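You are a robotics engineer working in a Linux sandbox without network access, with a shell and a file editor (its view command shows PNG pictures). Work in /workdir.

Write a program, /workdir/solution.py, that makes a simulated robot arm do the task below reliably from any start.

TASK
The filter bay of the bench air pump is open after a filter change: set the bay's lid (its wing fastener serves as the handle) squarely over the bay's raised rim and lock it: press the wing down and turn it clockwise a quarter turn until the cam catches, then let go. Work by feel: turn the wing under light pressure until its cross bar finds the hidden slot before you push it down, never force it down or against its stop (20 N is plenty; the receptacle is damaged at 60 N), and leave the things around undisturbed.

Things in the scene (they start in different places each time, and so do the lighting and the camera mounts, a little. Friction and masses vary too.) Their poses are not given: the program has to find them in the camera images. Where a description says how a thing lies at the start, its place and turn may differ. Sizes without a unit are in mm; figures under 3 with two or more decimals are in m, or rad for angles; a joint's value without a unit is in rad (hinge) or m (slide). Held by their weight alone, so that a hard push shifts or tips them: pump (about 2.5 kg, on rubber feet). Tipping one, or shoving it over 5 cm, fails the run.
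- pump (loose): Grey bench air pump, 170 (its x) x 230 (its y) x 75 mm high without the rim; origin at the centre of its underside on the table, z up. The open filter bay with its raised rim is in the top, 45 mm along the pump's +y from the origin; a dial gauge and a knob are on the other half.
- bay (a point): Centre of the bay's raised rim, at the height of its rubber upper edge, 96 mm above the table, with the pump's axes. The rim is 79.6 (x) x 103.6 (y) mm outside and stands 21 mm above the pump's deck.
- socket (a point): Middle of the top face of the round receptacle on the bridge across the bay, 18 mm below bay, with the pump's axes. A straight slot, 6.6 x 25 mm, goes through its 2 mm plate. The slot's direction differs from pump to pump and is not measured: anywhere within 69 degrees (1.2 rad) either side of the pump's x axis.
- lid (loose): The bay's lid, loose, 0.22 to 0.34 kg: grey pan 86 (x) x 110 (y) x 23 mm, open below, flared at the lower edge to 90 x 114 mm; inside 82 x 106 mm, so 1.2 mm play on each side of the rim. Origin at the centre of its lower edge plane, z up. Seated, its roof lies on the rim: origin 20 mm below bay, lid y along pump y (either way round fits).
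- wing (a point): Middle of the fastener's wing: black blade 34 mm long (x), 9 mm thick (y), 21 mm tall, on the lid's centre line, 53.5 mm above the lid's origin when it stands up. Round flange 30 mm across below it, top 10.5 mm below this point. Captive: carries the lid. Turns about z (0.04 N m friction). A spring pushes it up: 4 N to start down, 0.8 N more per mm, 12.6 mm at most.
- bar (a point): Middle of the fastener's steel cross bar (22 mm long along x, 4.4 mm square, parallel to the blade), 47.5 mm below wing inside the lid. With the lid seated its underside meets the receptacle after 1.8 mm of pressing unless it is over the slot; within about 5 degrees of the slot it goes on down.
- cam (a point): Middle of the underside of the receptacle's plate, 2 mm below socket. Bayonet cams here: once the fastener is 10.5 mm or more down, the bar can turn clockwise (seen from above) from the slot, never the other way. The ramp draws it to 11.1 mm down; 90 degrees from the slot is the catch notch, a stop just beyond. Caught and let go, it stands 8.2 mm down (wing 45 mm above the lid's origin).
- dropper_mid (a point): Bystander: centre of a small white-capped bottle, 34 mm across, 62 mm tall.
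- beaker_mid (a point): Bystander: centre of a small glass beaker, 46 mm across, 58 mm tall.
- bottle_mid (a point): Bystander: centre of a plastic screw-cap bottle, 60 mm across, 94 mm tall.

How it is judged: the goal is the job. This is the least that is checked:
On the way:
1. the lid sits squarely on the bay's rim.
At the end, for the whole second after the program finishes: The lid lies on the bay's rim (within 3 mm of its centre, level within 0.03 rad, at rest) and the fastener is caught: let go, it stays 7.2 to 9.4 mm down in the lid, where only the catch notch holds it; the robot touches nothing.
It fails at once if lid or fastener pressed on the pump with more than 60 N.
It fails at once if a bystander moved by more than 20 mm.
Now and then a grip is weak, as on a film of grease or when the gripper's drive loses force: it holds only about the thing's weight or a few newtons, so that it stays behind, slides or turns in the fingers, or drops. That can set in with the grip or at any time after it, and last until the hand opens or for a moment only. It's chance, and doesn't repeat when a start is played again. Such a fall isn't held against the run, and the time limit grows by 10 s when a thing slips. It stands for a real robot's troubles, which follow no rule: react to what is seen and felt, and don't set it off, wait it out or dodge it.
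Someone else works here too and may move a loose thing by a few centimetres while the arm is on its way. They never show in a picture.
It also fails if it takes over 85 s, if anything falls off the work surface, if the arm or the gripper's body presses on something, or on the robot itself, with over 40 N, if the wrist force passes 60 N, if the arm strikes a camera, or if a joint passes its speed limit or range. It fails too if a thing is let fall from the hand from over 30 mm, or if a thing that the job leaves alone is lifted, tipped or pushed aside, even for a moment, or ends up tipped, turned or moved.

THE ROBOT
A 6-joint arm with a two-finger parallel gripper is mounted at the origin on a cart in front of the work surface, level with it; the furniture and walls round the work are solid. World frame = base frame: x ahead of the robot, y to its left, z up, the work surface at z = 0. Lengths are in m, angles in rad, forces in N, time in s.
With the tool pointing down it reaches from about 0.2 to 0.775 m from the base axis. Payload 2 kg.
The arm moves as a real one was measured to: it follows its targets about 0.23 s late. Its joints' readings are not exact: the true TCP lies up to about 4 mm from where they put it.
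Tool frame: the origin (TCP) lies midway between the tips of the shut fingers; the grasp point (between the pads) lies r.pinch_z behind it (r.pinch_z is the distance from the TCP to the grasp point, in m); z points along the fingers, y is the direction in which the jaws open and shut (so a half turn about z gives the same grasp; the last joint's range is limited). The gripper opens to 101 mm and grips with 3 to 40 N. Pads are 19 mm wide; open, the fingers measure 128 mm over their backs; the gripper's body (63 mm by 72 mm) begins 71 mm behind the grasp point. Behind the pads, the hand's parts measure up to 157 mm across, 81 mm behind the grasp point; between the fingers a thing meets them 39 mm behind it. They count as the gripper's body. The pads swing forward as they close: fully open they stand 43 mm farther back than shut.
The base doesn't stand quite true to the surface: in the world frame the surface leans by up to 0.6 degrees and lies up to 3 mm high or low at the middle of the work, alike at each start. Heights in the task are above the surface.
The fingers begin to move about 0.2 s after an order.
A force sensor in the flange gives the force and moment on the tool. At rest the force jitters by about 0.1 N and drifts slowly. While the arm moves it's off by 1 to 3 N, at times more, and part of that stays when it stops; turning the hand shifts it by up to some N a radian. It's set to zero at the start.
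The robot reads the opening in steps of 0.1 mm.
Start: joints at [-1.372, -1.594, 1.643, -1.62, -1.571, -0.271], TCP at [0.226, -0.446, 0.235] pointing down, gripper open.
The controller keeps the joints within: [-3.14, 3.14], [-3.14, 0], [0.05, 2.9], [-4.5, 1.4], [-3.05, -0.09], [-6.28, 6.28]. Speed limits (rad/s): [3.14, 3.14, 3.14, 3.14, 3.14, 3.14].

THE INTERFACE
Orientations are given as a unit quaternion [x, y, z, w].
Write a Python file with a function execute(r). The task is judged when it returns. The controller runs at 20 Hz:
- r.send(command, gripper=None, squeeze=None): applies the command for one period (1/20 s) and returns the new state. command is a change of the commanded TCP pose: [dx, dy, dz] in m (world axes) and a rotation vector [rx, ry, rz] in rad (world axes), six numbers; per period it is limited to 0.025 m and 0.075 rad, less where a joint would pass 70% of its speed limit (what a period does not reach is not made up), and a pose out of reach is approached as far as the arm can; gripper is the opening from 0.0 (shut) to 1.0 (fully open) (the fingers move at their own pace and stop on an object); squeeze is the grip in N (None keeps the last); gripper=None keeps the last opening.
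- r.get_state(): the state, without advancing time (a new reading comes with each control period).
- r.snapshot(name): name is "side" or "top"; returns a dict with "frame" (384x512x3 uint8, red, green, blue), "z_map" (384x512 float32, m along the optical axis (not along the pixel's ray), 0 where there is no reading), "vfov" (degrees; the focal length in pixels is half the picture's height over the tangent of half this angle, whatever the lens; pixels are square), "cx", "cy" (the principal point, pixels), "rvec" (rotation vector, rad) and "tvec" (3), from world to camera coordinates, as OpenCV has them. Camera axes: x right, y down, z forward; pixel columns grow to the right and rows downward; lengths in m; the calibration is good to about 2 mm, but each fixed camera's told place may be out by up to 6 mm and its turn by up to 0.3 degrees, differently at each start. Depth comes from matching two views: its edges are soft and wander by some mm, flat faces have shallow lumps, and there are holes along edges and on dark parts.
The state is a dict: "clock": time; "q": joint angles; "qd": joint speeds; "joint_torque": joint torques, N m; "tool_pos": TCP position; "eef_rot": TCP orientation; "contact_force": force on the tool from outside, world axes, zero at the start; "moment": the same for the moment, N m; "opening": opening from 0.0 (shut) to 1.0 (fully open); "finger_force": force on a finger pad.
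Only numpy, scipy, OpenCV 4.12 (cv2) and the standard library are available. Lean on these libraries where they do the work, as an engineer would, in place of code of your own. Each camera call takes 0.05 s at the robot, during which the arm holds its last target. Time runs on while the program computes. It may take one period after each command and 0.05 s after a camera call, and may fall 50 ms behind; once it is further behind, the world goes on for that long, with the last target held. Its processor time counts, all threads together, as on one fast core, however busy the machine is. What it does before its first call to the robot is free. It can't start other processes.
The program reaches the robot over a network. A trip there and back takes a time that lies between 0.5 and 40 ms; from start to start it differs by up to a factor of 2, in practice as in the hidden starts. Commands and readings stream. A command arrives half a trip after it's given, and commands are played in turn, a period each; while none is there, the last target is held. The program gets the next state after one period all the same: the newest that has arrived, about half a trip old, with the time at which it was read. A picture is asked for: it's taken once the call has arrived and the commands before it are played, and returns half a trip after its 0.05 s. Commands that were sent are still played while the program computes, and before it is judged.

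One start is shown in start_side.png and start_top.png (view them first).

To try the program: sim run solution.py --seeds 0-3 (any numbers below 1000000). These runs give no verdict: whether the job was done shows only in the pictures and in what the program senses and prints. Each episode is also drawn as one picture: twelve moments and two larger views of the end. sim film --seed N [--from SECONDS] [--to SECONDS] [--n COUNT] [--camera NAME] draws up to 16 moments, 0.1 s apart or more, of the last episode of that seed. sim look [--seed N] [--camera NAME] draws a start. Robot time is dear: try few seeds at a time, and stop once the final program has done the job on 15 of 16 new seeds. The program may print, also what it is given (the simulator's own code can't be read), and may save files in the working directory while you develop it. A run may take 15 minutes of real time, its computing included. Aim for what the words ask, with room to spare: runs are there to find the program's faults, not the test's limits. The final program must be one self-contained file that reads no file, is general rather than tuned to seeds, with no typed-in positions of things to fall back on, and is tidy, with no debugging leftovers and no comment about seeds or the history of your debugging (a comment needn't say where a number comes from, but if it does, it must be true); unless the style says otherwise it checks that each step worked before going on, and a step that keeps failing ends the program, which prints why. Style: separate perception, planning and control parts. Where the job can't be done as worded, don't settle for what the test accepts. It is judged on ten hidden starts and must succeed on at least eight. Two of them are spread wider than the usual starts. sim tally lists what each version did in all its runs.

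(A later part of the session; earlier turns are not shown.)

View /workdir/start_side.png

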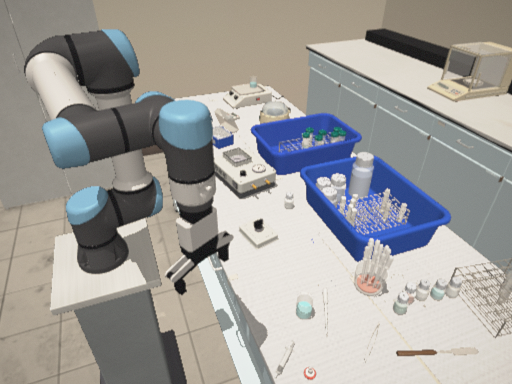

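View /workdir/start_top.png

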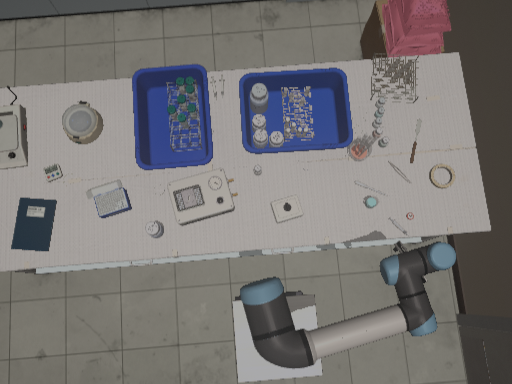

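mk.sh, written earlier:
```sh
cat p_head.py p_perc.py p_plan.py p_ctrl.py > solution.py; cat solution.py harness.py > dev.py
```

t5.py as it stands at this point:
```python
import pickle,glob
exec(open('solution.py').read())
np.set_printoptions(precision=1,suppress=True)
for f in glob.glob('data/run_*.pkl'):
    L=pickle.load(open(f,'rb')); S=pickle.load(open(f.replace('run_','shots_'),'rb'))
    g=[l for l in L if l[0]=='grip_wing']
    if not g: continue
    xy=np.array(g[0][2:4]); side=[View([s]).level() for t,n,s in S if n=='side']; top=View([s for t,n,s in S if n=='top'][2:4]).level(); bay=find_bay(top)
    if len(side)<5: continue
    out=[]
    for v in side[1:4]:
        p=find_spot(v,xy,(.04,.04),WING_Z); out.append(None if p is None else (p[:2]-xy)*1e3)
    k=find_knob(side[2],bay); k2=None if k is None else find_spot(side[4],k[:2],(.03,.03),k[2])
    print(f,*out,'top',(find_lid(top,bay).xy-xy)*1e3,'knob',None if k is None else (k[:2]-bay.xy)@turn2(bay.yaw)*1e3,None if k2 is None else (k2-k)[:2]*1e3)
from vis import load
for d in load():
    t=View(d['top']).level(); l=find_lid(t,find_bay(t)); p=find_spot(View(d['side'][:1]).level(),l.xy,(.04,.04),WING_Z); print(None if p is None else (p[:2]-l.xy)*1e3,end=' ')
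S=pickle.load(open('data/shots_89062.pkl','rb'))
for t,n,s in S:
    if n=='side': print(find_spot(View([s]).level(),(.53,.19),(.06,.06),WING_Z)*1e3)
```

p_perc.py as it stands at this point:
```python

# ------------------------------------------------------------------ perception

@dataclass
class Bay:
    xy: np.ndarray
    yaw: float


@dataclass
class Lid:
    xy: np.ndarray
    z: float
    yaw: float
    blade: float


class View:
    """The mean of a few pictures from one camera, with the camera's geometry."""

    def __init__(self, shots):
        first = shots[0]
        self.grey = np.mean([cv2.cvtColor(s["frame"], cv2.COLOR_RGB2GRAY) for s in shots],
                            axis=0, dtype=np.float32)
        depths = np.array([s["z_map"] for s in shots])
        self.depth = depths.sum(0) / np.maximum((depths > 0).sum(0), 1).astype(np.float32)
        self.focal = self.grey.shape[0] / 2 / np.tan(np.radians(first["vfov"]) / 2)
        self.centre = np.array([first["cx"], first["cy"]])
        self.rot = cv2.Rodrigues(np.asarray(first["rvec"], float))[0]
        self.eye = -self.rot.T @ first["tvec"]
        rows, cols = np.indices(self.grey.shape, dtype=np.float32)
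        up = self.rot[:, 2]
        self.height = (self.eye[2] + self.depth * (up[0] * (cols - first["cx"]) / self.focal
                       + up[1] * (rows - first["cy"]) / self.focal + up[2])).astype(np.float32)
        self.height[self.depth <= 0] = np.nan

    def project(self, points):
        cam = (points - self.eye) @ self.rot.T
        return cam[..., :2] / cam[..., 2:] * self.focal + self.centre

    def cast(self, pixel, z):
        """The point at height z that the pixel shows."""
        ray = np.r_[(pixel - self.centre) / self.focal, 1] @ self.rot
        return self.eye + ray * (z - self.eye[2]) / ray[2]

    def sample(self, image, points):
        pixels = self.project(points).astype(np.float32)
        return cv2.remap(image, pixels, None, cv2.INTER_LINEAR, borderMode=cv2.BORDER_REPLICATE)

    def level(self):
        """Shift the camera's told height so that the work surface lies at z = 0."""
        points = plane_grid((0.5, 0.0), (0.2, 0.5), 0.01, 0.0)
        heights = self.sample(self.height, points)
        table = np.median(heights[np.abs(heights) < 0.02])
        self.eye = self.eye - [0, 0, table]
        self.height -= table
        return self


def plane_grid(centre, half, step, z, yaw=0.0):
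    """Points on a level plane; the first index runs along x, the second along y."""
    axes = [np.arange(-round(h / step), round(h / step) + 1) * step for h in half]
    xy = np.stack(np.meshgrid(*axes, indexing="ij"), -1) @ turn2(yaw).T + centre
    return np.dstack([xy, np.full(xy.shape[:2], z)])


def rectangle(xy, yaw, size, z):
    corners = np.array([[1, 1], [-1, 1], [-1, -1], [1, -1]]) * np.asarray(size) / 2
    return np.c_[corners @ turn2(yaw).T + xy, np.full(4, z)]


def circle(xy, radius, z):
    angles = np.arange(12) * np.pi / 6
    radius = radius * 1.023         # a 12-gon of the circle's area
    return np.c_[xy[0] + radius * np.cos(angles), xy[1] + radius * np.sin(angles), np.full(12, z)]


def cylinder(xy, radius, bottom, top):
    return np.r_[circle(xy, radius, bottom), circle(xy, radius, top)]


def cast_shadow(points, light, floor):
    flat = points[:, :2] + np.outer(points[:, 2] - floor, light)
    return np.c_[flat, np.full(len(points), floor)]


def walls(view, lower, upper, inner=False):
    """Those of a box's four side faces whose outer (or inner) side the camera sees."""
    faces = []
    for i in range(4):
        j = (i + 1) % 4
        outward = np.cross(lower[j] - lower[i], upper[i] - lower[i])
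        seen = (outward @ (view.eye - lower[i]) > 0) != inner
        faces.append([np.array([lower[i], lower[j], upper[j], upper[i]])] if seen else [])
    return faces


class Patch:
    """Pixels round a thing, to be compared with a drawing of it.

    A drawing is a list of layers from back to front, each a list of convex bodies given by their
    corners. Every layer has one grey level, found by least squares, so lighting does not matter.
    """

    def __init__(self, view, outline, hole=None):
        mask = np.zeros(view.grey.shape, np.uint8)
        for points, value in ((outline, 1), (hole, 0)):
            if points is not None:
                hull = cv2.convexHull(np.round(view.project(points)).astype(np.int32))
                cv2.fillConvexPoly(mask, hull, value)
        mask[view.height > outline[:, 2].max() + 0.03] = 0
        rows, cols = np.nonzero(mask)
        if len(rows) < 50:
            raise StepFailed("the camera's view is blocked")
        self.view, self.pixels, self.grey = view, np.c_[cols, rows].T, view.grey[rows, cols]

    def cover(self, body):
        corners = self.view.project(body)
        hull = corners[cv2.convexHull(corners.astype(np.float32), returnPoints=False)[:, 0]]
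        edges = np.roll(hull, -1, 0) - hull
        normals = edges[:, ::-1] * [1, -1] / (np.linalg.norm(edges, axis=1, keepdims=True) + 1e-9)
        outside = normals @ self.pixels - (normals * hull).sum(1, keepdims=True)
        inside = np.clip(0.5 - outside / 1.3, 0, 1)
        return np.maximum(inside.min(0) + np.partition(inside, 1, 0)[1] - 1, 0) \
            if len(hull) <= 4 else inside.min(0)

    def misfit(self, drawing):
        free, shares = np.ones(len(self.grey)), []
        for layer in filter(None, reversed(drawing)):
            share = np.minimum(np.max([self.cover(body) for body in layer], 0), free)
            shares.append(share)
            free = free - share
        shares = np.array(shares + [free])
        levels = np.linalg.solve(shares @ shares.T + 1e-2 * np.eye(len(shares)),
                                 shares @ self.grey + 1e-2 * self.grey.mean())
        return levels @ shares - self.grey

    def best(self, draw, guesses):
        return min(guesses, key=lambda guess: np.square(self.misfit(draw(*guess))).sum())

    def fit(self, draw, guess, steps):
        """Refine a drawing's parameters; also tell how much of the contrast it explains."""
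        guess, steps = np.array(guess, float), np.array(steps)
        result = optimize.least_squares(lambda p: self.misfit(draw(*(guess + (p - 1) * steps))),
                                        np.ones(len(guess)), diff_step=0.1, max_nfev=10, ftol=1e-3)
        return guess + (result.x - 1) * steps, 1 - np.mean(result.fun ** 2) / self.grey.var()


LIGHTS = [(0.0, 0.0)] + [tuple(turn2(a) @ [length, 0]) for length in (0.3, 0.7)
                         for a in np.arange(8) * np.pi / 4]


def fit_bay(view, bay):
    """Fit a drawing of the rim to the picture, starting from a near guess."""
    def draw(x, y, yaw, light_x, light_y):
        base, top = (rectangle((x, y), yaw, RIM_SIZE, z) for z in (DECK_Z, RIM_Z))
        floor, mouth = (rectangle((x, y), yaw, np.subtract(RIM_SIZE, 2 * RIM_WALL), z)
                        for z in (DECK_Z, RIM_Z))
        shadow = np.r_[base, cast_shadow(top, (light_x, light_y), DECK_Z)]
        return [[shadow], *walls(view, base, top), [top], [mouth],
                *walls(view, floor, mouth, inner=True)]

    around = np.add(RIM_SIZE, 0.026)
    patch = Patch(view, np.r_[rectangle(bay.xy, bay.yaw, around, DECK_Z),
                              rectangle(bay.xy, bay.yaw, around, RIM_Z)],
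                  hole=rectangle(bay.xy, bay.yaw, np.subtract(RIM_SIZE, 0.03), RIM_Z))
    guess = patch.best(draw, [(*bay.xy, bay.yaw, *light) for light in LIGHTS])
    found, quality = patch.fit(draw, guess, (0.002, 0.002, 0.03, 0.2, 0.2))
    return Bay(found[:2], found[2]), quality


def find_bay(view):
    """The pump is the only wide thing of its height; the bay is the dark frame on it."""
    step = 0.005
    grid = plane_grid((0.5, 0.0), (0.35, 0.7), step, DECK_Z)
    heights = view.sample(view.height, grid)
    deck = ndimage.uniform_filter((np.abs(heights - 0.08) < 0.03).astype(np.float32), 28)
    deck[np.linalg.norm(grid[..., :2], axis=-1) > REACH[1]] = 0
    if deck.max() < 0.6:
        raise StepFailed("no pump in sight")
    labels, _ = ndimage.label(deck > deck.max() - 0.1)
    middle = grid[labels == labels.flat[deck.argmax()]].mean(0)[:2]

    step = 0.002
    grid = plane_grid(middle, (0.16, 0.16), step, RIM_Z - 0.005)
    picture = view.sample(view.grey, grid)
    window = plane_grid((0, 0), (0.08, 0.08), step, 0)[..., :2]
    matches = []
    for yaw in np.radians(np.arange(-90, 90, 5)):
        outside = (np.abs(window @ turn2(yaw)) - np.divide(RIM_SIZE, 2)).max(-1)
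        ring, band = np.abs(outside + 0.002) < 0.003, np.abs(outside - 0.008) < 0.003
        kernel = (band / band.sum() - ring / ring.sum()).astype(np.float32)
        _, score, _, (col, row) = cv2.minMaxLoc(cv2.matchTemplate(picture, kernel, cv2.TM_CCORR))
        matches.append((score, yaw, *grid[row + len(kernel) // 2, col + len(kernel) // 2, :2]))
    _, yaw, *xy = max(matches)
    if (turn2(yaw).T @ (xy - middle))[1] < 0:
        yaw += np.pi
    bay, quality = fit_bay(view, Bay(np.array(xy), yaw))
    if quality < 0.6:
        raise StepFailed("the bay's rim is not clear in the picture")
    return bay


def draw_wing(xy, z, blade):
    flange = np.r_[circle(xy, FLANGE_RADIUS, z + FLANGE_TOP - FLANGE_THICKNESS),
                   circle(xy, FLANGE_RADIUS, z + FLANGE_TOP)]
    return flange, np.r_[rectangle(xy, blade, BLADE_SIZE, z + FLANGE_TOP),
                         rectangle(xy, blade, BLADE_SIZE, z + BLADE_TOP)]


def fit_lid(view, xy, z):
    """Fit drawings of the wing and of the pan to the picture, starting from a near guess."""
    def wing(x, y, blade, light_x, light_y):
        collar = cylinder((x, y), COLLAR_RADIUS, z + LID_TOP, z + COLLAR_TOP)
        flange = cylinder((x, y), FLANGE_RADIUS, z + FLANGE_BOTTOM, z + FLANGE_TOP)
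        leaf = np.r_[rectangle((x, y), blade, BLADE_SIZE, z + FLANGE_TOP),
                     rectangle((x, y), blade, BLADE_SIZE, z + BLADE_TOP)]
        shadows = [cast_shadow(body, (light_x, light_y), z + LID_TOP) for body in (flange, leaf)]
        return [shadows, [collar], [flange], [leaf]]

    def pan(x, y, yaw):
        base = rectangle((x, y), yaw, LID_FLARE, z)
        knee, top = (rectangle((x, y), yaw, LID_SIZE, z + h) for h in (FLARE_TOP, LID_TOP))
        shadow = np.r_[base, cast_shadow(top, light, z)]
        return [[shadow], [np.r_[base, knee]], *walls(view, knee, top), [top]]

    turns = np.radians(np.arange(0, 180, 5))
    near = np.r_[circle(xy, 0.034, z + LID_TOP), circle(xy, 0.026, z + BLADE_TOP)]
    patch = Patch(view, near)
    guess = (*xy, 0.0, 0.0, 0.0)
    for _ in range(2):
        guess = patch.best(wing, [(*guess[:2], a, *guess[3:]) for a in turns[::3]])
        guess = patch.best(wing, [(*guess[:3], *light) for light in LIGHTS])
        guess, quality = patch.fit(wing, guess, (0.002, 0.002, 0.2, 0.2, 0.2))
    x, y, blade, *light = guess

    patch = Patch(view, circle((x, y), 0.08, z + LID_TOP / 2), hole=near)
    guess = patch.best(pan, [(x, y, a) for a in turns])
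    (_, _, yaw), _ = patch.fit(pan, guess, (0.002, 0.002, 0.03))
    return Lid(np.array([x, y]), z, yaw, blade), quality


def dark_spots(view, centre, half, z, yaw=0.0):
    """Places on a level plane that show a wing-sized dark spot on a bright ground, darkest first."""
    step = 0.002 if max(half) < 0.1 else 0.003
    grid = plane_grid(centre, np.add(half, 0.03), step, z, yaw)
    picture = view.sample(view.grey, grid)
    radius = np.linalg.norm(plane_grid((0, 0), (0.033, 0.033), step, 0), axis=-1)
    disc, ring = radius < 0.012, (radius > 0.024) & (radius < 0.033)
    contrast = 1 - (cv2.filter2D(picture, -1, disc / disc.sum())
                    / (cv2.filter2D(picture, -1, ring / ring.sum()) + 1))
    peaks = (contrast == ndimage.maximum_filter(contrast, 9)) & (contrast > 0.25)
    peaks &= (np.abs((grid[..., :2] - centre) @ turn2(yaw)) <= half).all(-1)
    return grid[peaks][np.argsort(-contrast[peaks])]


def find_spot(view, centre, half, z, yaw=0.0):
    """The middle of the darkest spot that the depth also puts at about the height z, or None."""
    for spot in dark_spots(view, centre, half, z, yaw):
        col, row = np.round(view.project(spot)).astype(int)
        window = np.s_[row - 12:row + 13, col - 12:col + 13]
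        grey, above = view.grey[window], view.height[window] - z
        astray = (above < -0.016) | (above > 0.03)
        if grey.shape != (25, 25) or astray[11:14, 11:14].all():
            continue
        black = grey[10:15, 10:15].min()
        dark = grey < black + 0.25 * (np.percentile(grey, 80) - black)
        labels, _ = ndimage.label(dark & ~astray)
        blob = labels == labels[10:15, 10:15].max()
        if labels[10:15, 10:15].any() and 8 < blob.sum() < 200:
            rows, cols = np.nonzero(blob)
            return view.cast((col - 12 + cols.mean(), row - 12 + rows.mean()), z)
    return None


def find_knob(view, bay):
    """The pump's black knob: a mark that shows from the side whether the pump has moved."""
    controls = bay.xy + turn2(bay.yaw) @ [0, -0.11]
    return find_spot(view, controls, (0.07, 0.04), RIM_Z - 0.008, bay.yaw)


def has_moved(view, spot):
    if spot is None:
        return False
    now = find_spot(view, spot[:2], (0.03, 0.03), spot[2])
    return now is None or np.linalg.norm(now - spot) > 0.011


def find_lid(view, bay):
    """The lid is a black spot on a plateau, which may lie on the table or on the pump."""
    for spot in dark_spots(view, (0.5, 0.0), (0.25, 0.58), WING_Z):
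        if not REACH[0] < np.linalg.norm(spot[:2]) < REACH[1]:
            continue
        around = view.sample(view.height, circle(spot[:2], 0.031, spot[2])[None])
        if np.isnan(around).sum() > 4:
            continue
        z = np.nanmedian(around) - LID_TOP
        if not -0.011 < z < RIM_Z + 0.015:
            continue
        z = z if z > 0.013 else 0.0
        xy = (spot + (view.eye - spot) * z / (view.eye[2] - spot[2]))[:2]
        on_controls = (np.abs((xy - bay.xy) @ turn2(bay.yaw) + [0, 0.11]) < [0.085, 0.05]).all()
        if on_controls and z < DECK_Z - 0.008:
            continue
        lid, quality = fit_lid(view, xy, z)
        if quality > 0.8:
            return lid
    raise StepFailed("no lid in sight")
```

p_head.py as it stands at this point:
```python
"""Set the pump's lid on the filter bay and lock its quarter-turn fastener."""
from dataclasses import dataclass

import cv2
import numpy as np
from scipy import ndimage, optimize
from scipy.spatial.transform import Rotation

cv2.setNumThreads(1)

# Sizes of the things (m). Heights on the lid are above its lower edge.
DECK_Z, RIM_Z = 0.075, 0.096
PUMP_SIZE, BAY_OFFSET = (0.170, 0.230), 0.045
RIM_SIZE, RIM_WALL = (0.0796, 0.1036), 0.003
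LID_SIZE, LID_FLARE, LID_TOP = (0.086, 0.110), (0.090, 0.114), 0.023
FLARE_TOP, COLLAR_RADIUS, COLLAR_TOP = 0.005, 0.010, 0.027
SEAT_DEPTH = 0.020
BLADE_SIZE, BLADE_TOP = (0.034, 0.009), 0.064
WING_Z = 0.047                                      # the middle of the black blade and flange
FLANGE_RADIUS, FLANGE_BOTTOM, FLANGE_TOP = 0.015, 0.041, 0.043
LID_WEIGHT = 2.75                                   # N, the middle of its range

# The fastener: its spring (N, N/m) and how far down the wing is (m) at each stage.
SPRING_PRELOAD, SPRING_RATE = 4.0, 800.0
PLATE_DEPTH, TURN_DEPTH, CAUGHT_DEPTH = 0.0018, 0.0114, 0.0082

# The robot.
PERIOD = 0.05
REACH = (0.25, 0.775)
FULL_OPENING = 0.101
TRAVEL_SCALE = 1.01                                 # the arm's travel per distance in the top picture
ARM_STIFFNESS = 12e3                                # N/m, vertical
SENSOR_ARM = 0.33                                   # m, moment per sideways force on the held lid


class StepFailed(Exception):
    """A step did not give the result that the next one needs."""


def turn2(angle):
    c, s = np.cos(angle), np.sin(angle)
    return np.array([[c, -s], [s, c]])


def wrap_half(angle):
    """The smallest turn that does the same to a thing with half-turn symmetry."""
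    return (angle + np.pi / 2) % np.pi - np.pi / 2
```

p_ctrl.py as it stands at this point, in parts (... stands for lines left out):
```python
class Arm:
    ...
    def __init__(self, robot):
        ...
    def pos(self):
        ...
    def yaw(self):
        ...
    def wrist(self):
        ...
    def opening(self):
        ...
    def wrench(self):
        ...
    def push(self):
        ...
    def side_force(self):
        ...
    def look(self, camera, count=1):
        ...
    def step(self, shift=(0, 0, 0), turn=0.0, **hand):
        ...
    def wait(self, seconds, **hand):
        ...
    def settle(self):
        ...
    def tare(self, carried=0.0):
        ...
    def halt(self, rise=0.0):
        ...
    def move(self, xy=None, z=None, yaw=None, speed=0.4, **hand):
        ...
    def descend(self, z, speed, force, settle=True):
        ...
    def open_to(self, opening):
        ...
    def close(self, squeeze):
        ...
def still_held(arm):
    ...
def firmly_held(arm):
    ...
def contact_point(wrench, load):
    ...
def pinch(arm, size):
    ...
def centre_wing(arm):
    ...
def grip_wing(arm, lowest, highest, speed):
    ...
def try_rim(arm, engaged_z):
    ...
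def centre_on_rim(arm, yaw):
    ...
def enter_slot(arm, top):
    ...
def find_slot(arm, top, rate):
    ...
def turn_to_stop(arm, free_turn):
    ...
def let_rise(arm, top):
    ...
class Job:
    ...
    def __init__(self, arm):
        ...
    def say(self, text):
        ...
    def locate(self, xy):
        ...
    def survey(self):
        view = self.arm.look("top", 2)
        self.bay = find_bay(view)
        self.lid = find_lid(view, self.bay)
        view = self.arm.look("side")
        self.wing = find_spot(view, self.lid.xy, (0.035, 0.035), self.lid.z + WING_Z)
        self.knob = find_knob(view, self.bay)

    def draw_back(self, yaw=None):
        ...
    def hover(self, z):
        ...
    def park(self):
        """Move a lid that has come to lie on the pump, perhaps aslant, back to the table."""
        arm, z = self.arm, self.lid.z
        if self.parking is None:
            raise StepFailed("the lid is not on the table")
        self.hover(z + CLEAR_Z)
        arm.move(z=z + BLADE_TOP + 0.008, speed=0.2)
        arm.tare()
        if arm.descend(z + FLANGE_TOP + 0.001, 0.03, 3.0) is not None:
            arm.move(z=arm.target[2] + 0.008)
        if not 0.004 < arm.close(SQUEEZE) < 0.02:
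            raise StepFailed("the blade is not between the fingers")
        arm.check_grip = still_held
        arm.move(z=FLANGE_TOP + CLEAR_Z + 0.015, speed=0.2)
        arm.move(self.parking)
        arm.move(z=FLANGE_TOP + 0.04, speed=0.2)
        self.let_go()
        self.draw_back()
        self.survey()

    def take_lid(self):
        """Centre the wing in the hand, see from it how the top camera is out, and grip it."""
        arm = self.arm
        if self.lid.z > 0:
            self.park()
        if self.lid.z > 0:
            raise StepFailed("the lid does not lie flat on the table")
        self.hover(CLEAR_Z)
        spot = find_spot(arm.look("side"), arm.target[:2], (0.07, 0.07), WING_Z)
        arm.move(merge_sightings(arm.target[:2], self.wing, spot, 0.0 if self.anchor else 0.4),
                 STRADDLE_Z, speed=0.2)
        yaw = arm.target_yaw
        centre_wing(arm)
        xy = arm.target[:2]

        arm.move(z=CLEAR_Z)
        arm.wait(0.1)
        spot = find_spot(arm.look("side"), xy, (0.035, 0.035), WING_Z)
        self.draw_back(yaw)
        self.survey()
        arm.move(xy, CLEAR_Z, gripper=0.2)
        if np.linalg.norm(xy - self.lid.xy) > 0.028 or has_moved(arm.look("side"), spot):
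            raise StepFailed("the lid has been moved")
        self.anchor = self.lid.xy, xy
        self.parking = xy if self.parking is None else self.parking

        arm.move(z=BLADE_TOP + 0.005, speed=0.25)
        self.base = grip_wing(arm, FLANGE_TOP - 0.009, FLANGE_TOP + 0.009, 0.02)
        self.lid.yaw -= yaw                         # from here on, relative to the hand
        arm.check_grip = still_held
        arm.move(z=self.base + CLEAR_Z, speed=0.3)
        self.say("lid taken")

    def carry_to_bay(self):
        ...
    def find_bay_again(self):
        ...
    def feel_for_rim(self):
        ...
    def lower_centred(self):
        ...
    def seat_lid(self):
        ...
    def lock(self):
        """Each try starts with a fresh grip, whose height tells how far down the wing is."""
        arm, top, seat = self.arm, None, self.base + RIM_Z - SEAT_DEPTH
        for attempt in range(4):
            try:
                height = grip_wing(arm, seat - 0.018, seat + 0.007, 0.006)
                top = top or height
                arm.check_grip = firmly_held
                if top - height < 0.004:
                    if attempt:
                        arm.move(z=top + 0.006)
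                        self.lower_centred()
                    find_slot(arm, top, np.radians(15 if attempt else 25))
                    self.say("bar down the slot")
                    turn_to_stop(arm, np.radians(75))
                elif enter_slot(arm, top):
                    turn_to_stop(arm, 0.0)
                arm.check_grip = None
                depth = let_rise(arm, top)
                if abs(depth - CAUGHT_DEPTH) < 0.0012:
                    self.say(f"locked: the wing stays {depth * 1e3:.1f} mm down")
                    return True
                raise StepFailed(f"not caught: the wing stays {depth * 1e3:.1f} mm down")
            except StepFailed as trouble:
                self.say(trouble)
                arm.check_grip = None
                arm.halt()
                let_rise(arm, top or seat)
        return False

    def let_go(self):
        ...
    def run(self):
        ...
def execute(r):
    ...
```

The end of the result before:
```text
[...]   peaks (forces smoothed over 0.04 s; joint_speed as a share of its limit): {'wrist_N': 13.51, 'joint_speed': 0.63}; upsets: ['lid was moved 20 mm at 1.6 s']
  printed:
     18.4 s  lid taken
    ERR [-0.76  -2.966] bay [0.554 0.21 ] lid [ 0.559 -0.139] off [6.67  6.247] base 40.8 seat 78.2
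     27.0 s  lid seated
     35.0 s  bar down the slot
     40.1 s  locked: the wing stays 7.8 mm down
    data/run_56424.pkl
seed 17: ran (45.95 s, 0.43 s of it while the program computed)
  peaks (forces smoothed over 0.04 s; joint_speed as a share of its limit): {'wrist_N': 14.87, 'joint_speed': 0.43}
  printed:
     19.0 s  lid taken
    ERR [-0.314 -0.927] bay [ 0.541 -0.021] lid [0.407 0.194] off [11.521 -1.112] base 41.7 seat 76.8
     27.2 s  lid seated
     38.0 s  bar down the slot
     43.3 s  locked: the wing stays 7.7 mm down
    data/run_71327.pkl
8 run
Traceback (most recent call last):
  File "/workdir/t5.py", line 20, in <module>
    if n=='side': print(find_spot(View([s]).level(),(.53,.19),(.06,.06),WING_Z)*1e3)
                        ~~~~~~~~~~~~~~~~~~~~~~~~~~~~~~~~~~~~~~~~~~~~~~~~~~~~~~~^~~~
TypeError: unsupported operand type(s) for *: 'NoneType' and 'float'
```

```bash
cd /workdir; python3 - <<'E'
import pickle,glob
exec(open('solution.py').read())
n=bad=0
for f in glob.glob('data/run_*.pkl'):
    L=pickle.load(open(f,'rb')); S=pickle.load(open(f.replace('run_','shots_'),'rb'))
    g=[l for l in L if l[0]=='grip_wing']
    if not g: continue
    xy=np.array(g[0][2:4])
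    for t,nm,s in S:
        if nm=='side' and t<g[0][1]:
            n+=1; v=View([s]).level()
            if find_spot(v,xy,(.06,.06),WING_Z) is None:
                sp=dark_spots(v,xy,(.06,.06),WING_Z); print(f,t,sp)
print(n)
E
cat > inject.py <<'E'

_send=_Wrap.send
def _inj(s,c,**k):
    f=_s._getframe(1); names=[]
    while f: names.append(f.f_code.co_name); f=f.f_back
    d=s.__dict__; d.setdefault('n',0); d.setdefault('left',0); d.setdefault('weak',False)
    mode,where,after,dur=FAULT
    if where in names:
        s.n+=1
        if s.n==after: s.left=dur; s.weak=mode=='weak'; print('INJECT',FAULT,s.st['clock'],s.st['tool_pos'])
    if mode=='drop' and s.left:
        s.left-=1; k=dict(gripper=.12 if s.left else 0.)
    if s.weak:
        if k.get('gripper'): s.weak=False
        else: k['squeeze']=3
    st=s.st=s.r.send(c,**k); s.c=s.c+c[:3]; s.y+=c[5]
    tag=[n for n in names if n not in('step','move','wait','settle','halt','descend','tare','close','open_to')][0]
    s.log.append((tag,st['clock'],*s.c,s.y,*st['tool_pos'],s.y+(s._y(st)-s.y+np.pi)%(2*np.pi)-np.pi,*st['contact_force'],*st['moment'],st['opening'],st['finger_force']))
    return st
_Wrap.send=_inj
if FAULT[0]=='pump':
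    _sl=Job.seat_lid
    def _sl2(s):
        s.bay.xy=s.bay.xy+[.015,-.02]
        if FAULT[2]: s.knob=s.knob+[.015,-.02,0]
        _sl(s)
    Job.seat_lid=_sl2
E
cat > inj.sh <<'E'
# usage: inj.sh seed fault
(cat dev.py; echo "FAULT=$2"; cat inject.py) > inj_$1.py; sim run inj_$1.py --seeds $1 | grep -v '^1 run'
E
sh inj.sh 20 "('drop','carry_to_bay',12,7)" ; sh inj.sh 21 "('drop','feel_for_rim',3,7)"; sh inj.sh 22 "('weak','turn_to_stop',15,1)"; sh inj.sh 23 "('pump','',0,0)"
```

```text
data/run_71327.pkl 0.0 [[0.43605292 0.24665954 0.047     ]
 [0.37005292 0.22265954 0.047     ]
 [0.35805292 0.22265954 0.047     ]
 [0.41005292 0.22865954 0.047     ]
 [0.40805292 0.13865954 0.047     ]]
74
seed 20: ran (52.63 s, 2.23 s of it while the program computed)
  peaks (forces smoothed over 0.04 s; joint_speed as a share of its limit): {'wrist_N': 15.01, 'joint_speed': 0.66}; upsets: ['lid was moved 26 mm at 1.7 s']
  printed:
     18.6 s  lid taken
    INJECT ('drop', 'carry_to_bay', 12, 7) 19.15 [ 0.485 -0.016  0.175]
     19.8 s  the wing slipped out of the fingers
     28.4 s  the blade is not between the fingers
     35.6 s  the blade is not between the fingers
     42.8 s  the blade is not between the fingers
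     50.4 s  the blade is not between the fingers
     50.4 s  giving up: the lid could not be seated
    data/run_42421.pkl
seed 20 drawn, picture: /workdir/pics/film_41_20.png
seed 21: ran (31.13 s, 0.68 s of it while the program computed)
  peaks (forces smoothed over 0.04 s; joint_speed as a share of its limit): {'wrist_N': 5.0, 'joint_speed': 0.59}
  printed:
     20.2 s  lid taken
    INJECT ('drop', 'feel_for_rim', 3, 7) 22.6 [ 0.59  -0.09   0.177]
     23.2 s  the wing slipped out of the fingers
     25.4 s  the bay's rim is not clear in the picture
     26.7 s  the bay's rim is not clear in the picture
     27.9 s  the bay's rim is not clear in the picture
     29.1 s  the bay's rim is not clear in the picture
     29.1 s  giving up: the lid could not be seated
    data/run_37016.pkl
seed 21 drawn, picture: /workdir/pics/film_42_21.png
seed 22: ran (44.52 s, 0.31 s of it while the program computed)
  peaks (forces smoothed over 0.04 s; joint_speed as a share of its limit): {'wrist_N': 15.59, 'joint_speed': 0.52}
  printed:
     18.4 s  lid taken
    ERR [-1.538 -0.742] bay [0.53  0.299] lid [ 0.555 -0.115] off [3.944 0.965] base 40.8 seat 78.2
     27.1 s  lid seated
     31.6 s  bar down the slot
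    INJECT ('weak', 'turn_to_stop', 15, 1) 32.25 [0.533 0.304 0.107]
     32.3 s  the grip on the wing gave way
     41.9 s  locked: the wing stays 7.7 mm down
    data/run_51286.pkl
seed 22 drawn, picture: /workdir/pics/film_43_22.png
seed 23: ran (55.49 s, 0.37 s of it while the program computed)
  peaks (forces smoothed over 0.04 s; joint_speed as a share of its limit): {'wrist_N': 14.67, 'joint_speed': 0.63}; upsets: ['lid was moved 27 mm at 2.6 s']
  printed:
     21.5 s  lid taken
     26.5 s  the lid rests on the rim at [ 1. 28.] mm
     28.7 s  the lid rests on the rim at [-6. 33.] mm
     30.8 s  the lid rests on the rim at [-2. 26.] mm
    ERR [-12.62   18.163] bay [ 0.516 -0.127] lid [0.484 0.303] off [0.457 7.744] base 41.7 seat 76.6
     37.7 s  lid seated
     48.0 s  bar down the slot
     52.9 s  locked: the wing stays 7.8 mm down
    data/run_20019.pkl
seed 23 drawn, picture: /workdir/pics/film_44_23.png
```

View /workdir/pics/film_41_20.png

View /workdir/pics/film_42_21.png

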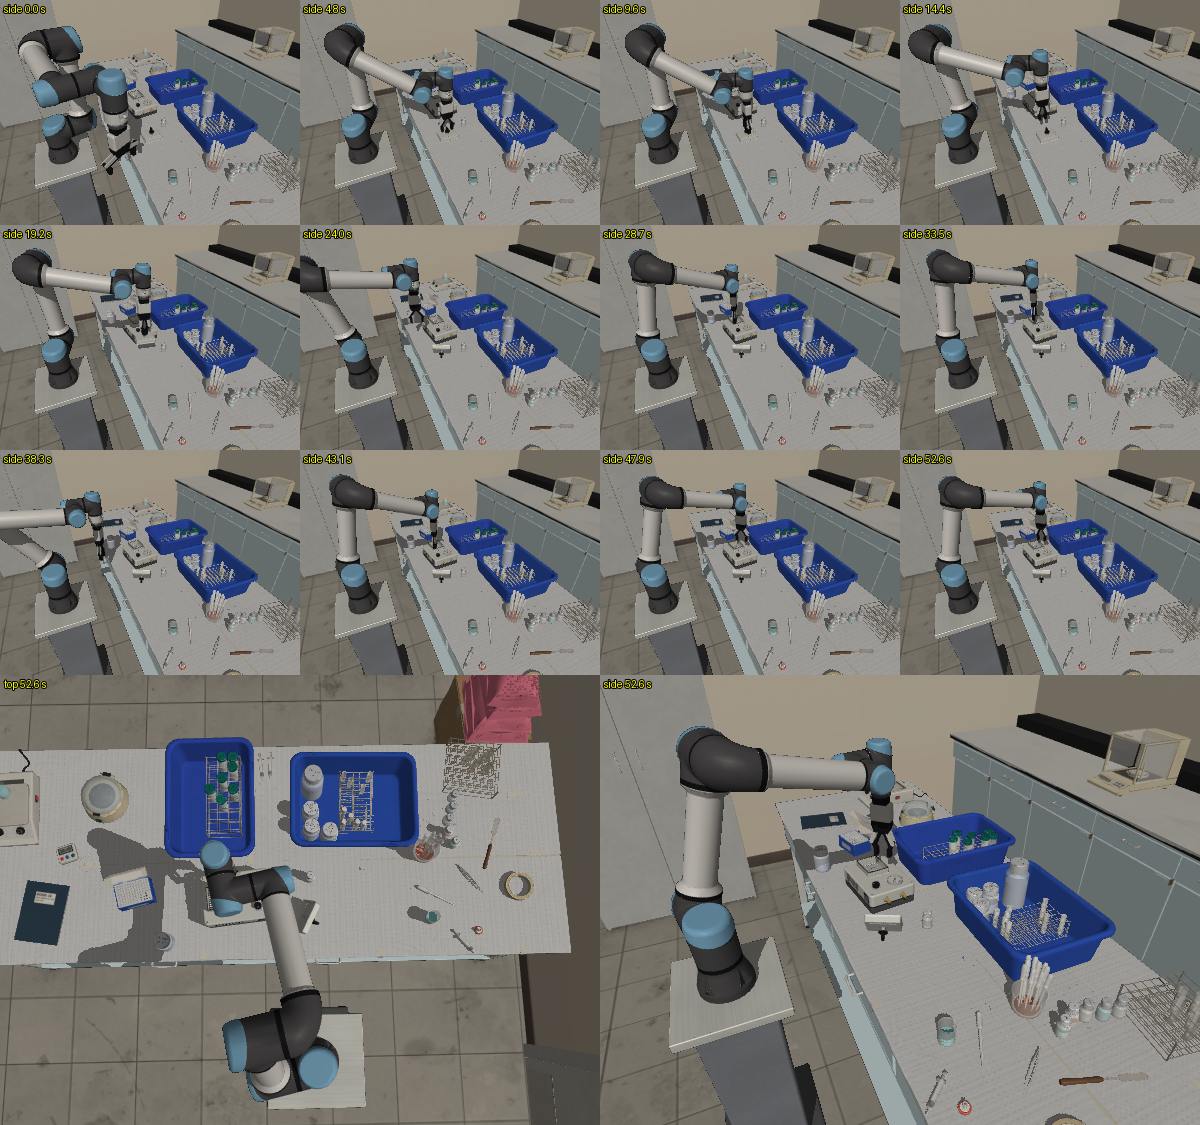

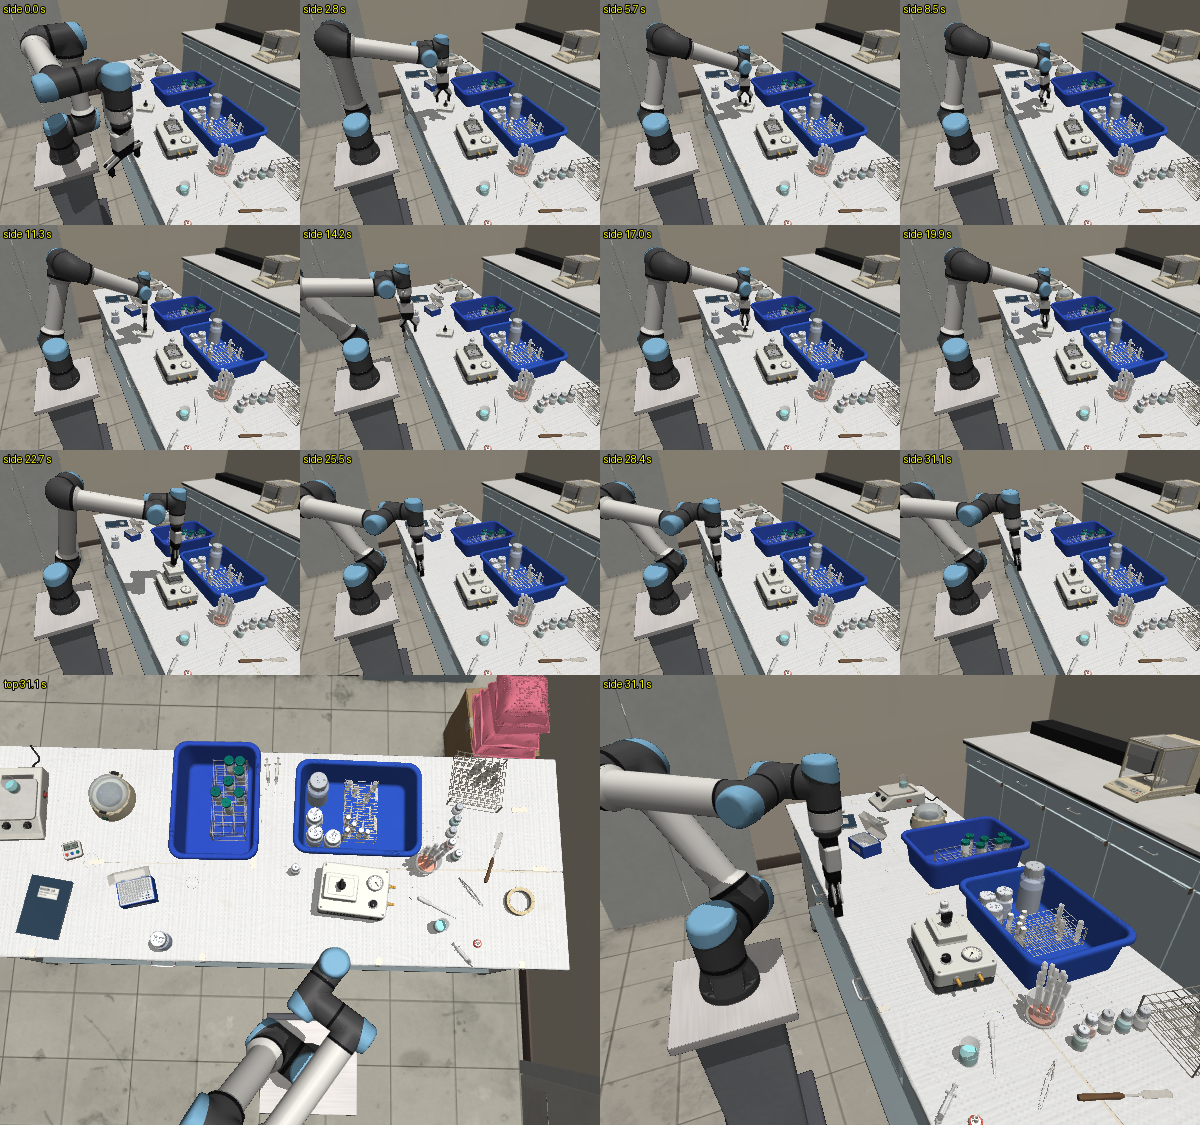

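```bash
cd /workdir; cat > t6.py <<'E'
import pickle,glob
exec(open('solution.py').read())
np.set_printoptions(precision=3,suppress=True)
_f=fit_lid
def fit_lid(v,xy,z):
    l,q=_f(v,xy,z); c=np.nanmean(v.sample(v.height,plane_grid(l.xy,(.005,.005),.0025,z+.06)))-z-LID_TOP
    ring=v.sample(v.grey,circle(l.xy,.033,z+LID_TOP)[None]); mid=v.sample(v.grey,circle(l.xy,.005,z+.05)[None]).mean()
    out.append('q %.2f z %.3f rise %.3f c %.2f'%(q,z,c,1-mid/np.median(ring))); return l,0
for f in glob.glob('data/shots_*.pkl'):
    S=pickle.load(open(f,'rb'))
    if len(S[0])!=3: continue
    T=[s for t,n,s in S if n=='top']; b=find_bay(View(T[:2]).level())
    for i in ([4] if '42421' in f or '37016' in f else [0]):
        out=[]
        try: find_lid(View(T[i:i+2]).level(),b)
        except StepFailed: print(f[11:],out[:3],len(out))
E
python3 t6.py
```

```text
39087.pkl ['q 0.94 z 0.000 rise 0.025 c 0.88', 'q 0.63 z 0.049 rise 0.002 c 0.52', 'q 0.57 z 0.000 rise 0.081 c 0.24'] 12
42421.pkl ['q 0.58 z 0.022 rise 0.028 c 0.49', 'q 0.67 z 0.000 rise 0.095 c 0.52', 'q 0.81 z 0.056 rise -0.006 c 0.50'] 11
20019.pkl ['q 0.94 z 0.000 rise 0.035 c 0.88', 'q 0.56 z 0.041 rise 0.057 c 0.45', 'q 0.55 z 0.024 rise 0.065 c 0.45'] 11
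73417.pkl ['q 0.95 z 0.000 rise 0.030 c 0.83', 'q 0.72 z 0.049 rise -0.002 c 0.52', 'q 0.52 z 0.032 rise 0.066 c 0.43'] 13
63230.pkl ['q 0.97 z 0.000 rise 0.030 c 0.80', 'q 0.71 z 0.050 rise 0.003 c 0.53', 'q 0.88 z 0.000 rise 0.090 c 0.45'] 11
56424.pkl ['q 0.96 z 0.000 rise 0.031 c 0.86', 'q 0.50 z 0.000 rise 0.087 c 0.41', 'q 0.70 z 0.053 rise -0.006 c 0.55'] 10
71327.pkl ['q 0.97 z 0.000 rise 0.028 c 0.67', 'q 0.46 z 0.017 rise 0.082 c 0.33', 'q 0.87 z 0.000 rise 0.005 c 0.46'] 13
63907.pkl ['q 0.96 z 0.000 rise 0.029 c 0.82', 'q 0.51 z 0.017 rise 0.068 c 0.45', 'q 0.52 z 0.000 rise 0.093 c 0.46'] 12
63322.pkl ['q 0.96 z 0.000 rise 0.026 c 0.87', 'q 0.53 z 0.000 rise 0.099 c 0.37', 'q 0.56 z 0.000 rise 0.062 c 0.35'] 11
63800.pkl ['q 0.96 z 0.000 rise 0.026 c 0.85', 'q 0.64 z 0.000 rise 0.086 c 0.48', 'q 0.50 z 0.044 rise 0.048 c 0.43'] 12
50482.pkl ['q 0.96 z 0.000 rise 0.032 c 0.86', 'q 0.58 z 0.000 rise 0.086 c 0.42', 'q 0.72 z 0.055 rise -0.005 c 0.48'] 11
53418.pkl ['q 0.98 z 0.000 rise 0.033 c 0.64', 'q 0.71 z 0.000 rise 0.076 c 0.35', 'q 0.59 z 0.029 rise 0.050 c 0.32'] 14
41906.pkl ['q 0.96 z 0.000 rise 0.025 c 0.87', 'q 0.58 z 0.000 rise 0.091 c 0.65', 'q 0.59 z 0.000 rise 0.091 c 0.66'] 12
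33540.pkl ['q 0.96 z 0.000 rise 0.027 c 0.64', 'q 0.52 z 0.000 rise 0.083 c 0.46', 'q 0.65 z 0.051 rise 0.004 c 0.47'] 11
89062.pkl ['q 0.98 z 0.000 rise 0.026 c 0.80', 'q 0.45 z 0.000 rise 0.095 c 0.52', 'q 0.69 z 0.000 rise 0.065 c 0.46'] 13
38335.pkl ['q 0.96 z 0.000 rise 0.034 c 0.83', 'q 0.49 z 0.051 rise 0.039 c 0.44', 'q 0.64 z 0.055 rise 0.003 c 0.49'] 13
69043.pkl ['q 0.97 z 0.000 rise 0.032 c 0.58', 'q 0.51 z 0.054 rise 0.041 c 0.37', 'q 0.69 z 0.052 rise 0.001 c 0.43'] 14
74318.pkl ['q 0.97 z 0.000 rise 0.029 c 0.67', 'q 0.69 z 0.052 rise 0.003 c 0.38', 'q 0.53 z 0.026 rise 0.073 c 0.26'] 9
67036.pkl ['q 0.93 z 0.000 rise 0.026 c 0.87', 'q 0.52 z 0.023 rise 0.075 c 0.43', 'q 0.51 z 0.000 rise 0.084 c 0.34'] 10
60955.pkl ['q 0.96 z 0.000 rise 0.028 c 0.80', 'q 0.55 z 0.033 rise 0.062 c 0.36', 'q 0.49 z 0.034 rise 0.062 c 0.44'] 10
37016.pkl ['q 0.97 z 0.076 rise 0.032 c 0.71', 'q 0.87 z 0.000 rise 0.022 c 0.60', 'q 0.87 z 0.000 rise -0.007 c 0.55'] 9
51286.pkl ['q 0.98 z 0.000 rise 0.029 c 0.82', 'q 0.75 z 0.000 rise 0.014 c 0.67', 'q 0.46 z 0.000 rise 0.100 c 0.32'] 15
/workdir/t6.py:6: RuntimeWarning: Mean of empty slice
  l,q=_f(v,xy,z); c=np.nanmean(v.sample(v.height,plane_grid(l.xy,(.005,.005),.0025,z+.06)))-z-LID_TOP
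```

```bash
cd /workdir; cat > ed.py <<'E'
def sub(f,*pairs):
    s=open(f).read()
    for a,b in pairs:
        assert a in s,a
        s=s.replace(a,b)
    open(f,'w').write(s)
E
python3 - <<'E'
from ed import sub
s=open('p_perc.py').read()
s=s[:s.index("def find_lid")]+'''def find_lid(view, bay):
    """The lid is a black spot that stands out of a plateau, on the table or on the pump."""
    for spot in dark_spots(view, (0.5, 0.0), (0.25, 0.58), WING_Z):
        around = view.sample(view.height, circle(spot[:2], 0.031, spot[2])[None])
        on_top = view.sample(view.height, circle(spot[:2], 0.003, spot[2])[None])
        if np.isnan(around).sum() > 4 or not REACH[0] < np.linalg.norm(spot[:2]) < REACH[1]:
            continue
        roof = np.nanmedian(around)
        rise = np.nanmean(on_top) - roof if np.isfinite(on_top).any() else 0.03
        z = roof - LID_TOP
        if not (-0.012 < z < RIM_Z + 0.015 and 0.012 < rise < 0.05):
            continue
        z = z if z > 0.014 else 0.0
        xy = view.cast(view.project(spot), z + WING_Z)[:2]
        on_controls = (np.abs((xy - bay.xy) @ turn2(bay.yaw) - CONTROLS) < [0.085, 0.05]).all()
        if on_controls and z < DECK_Z - 0.008:
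            continue
        lid, quality = fit_lid(view, xy, z)
        if quality > 0.88:
            return lid
    raise StepFailed("no upright lid in sight")
'''
open('p_perc.py','w').write(s)
sub('p_perc.py',("@ [0, -0.11]","@ CONTROLS"))
sub('p_head.py',("PUMP_SIZE, BAY_OFFSET = (0.170, 0.230), 0.045","CONTROLS = (0.0, -0.11)                             # the deck's half with knob and dial, from the bay"),("0.0114","0.0112"))
sub('p_ctrl.py',("""        self.bay = find_bay(view)
        self.lid =""","""        try:
            self.bay = find_bay(view)
        except StepFailed:
            if self.bay is None:                    # else a fallen lid may be hiding the rim
                raise
        self.lid ="""),
("""        arm.check_grip = still_held
        arm.move(z=self.base + CLEAR_Z, speed=0.3)
""","""        arm.check_grip = firmly_held
        arm.move(z=self.base + CLEAR_Z, speed=0.3)
        arm.check_grip = still_held
"""),
("""            arm.check_grip = None
            arm.descend(FLANGE_TOP - 0.008, 0.025, 1.5)""","""            arm.check_grip = None
            arm.halt()
            arm.descend(FLANGE_TOP - 0.008, 0.025, 1.5)"""))
E
sh mk.sh; python3 t6.py 2>&1 | cut -c1-110; sh inj.sh 21 "('drop','feel_for_rim',3,7)"; sh inj.sh 24 "('drop','carry_to_bay',20,7)" ; sh inj.sh 25 "('weak','grip_wing',48,1)"; sh inj.sh 26 "('weak','carry_to_bay',5,1)"; sh inj.sh 27 "('pump','',1,0)"
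```

```text
39087.pkl ['q 0.94 z 0.000 rise 0.025 c 0.88', 'q 0.57 z 0.000 rise 0.081 c 0.24', 'q 0.76 z 0.000 rise 0.030 
42421.pkl ['q 0.55 z 0.000 rise 0.018 c 0.16'] 1
20019.pkl ['q 0.94 z 0.000 rise 0.035 c 0.88'] 1
73417.pkl ['q 0.95 z 0.000 rise 0.030 c 0.83'] 1
63230.pkl ['q 0.97 z 0.000 rise 0.030 c 0.80'] 1
56424.pkl ['q 0.96 z 0.000 rise 0.031 c 0.86', 'q 0.50 z 0.000 rise 0.087 c 0.41', 'q 0.67 z 0.053 rise 0.012 
71327.pkl ['q 0.97 z 0.000 rise 0.028 c 0.67', 'q 0.60 z 0.000 rise 0.009 c 0.47'] 2
63907.pkl ['q 0.96 z 0.000 rise 0.029 c 0.82', 'q 0.73 z 0.000 rise 0.034 c 0.37'] 2
63322.pkl ['q 0.96 z 0.000 rise 0.026 c 0.87'] 1
63800.pkl ['q 0.96 z 0.000 rise 0.026 c 0.85', 'q 0.50 z 0.044 rise 0.048 c 0.43', 'q 0.79 z 0.000 rise 0.017 
50482.pkl ['q 0.96 z 0.000 rise 0.032 c 0.86'] 1
53418.pkl ['q 0.98 z 0.000 rise 0.033 c 0.64', 'q 0.74 z 0.000 rise 0.022 c 0.43', 'q 0.60 z 0.000 rise 0.017 
41906.pkl ['q 0.96 z 0.000 rise 0.025 c 0.87'] 1
33540.pkl ['q 0.96 z 0.000 rise 0.027 c 0.64'] 1
89062.pkl ['q 0.98 z 0.000 rise 0.026 c 0.80'] 1
38335.pkl ['q 0.96 z 0.000 rise 0.034 c 0.83', 'q 0.49 z 0.051 rise 0.039 c 0.44'] 2
69043.pkl ['q 0.97 z 0.000 rise 0.032 c 0.58', 'q 0.51 z 0.054 rise 0.041 c 0.37', 'q 0.51 z 0.016 rise 0.073 
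74318.pkl ['q 0.97 z 0.000 rise 0.029 c 0.67'] 1
67036.pkl ['q 0.93 z 0.000 rise 0.026 c 0.87', 'q 0.51 z 0.000 rise 0.007 c 0.31'] 2
60955.pkl ['q 0.96 z 0.000 rise 0.028 c 0.80'] 1
37016.pkl ['q 0.97 z 0.076 rise 0.032 c 0.71', 'q 0.78 z 0.000 rise -0.007 c 0.24'] 2
51286.pkl ['q 0.98 z 0.000 rise 0.029 c 0.82', 'q 0.75 z 0.000 rise 0.014 c 0.67', 'q 0.63 z 0.000 rise 0.025 
seed 21: ran (82.95 s, 0.87 s of it while the program computed)
  peaks (forces smoothed over 0.04 s; joint_speed as a share of its limit): {'wrist_N': 13.65, 'joint_speed': 0.58}
  printed:
     20.1 s  lid taken
    INJECT ('drop', 'feel_for_rim', 3, 7) 22.55 [ 0.59  -0.091  0.177]
     23.1 s  the wing slipped out of the fingers
     56.8 s  lid taken
    ERR [ 0.701 -0.352] bay [ 0.591 -0.085] lid [0.559 0.272] off [-0.741 -6.175] base 41.8 seat 76.4
     65.8 s  lid seated
     75.1 s  bar down the slot
     80.3 s  locked: the wing stays 7.7 mm down
    data/run_37016.pkl
seed 21 drawn, picture: /workdir/pics/film_45_21.png
seed 24: ran (72.08 s, 0.88 s of it while the program computed)
  peaks (forces smoothed over 0.04 s; joint_speed as a share of its limit): {'wrist_N': 14.14, 'joint_speed': 0.43}; upsets: ['lid was moved 35 mm at 1.4 s']
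  printed:
     18.1 s  lid taken
    INJECT ('drop', 'carry_to_bay', 20, 7) 19.075 [ 0.431 -0.028  0.176]
     19.7 s  the wing slipped out of the fingers
     50.3 s  lid taken
    ERR [1.066 1.501] bay [0.437 0.23 ] lid [ 0.408 -0.171] off [ 10.364 -12.72 ] base 40.8 seat 77.9
     59.6 s  lid seated
     63.9 s  bar down the slot
     69.4 s  locked: the wing stays 7.7 mm down
    data/run_74443.pkl
seed 24 drawn, picture: /workdir/pics/film_46_24.png
seed 25: ran (62.51 s, 0.71 s of it while the program computed)
  peaks (forces smoothed over 0.04 s; joint_speed as a share of its limit): {'wrist_N': 15.31, 'joint_speed': 0.55}
  printed:
    INJECT ('weak', 'grip_wing', 48, 1) 18.0083 [0.539 0.097 0.042]
     18.6 s  the grip on the wing gave way
     38.8 s  lid taken
    ERR [-1.22  -0.619] bay [ 0.472 -0.146] lid [0.529 0.097] off [10.645  2.007] base 41.8 seat 76.5
     48.4 s  lid seated
     54.2 s  bar down the slot
     59.8 s  locked: the wing stays 7.7 mm down
    data/run_29129.pkl
seed 25 drawn, picture: /workdir/pics/film_47_25.png
seed 26: ran (41.57 s, 0.36 s of it while the program computed)
  peaks (forces smoothed over 0.04 s; joint_speed as a share of its limit): {'wrist_N': 14.14, 'joint_speed': 0.66}
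  printed:
     19.5 s  lid taken
    INJECT ('weak', 'carry_to_bay', 5, 1) 19.7333 [0.479 0.271 0.169]
    ERR [2.151 0.12 ] bay [ 0.537 -0.158] lid [0.469 0.274] off [ 8.745 -2.817] base 41.7 seat 81.8
     28.2 s  lid seated
     33.4 s  bar down the slot
     39.0 s  locked: the wing stays 7.7 mm down
    data/run_56583.pkl
seed 26 drawn, picture: /workdir/pics/film_48_26.png
seed 27: ran (47.68 s, 0.45 s of it while the program computed)
  peaks (forces smoothed over 0.04 s; joint_speed as a share of its limit): {'wrist_N': 13.77, 'joint_speed': 0.43}; upsets: ['lid was moved 32 mm at 1.5 s']
  printed:
     18.4 s  lid taken
     20.8 s  looking for the bay again
    ERR [ 2.11  -0.979] bay [0.444 0.389] lid [ 0.538 -0.196] off [0.018 1.56 ] base 40.7 seat 78.2
     30.2 s  lid seated
     39.7 s  bar down the slot
     45.1 s  locked: the wing stays 7.7 mm down
    data/run_22379.pkl
seed 27 drawn, picture: /workdir/pics/film_49_27.png
```

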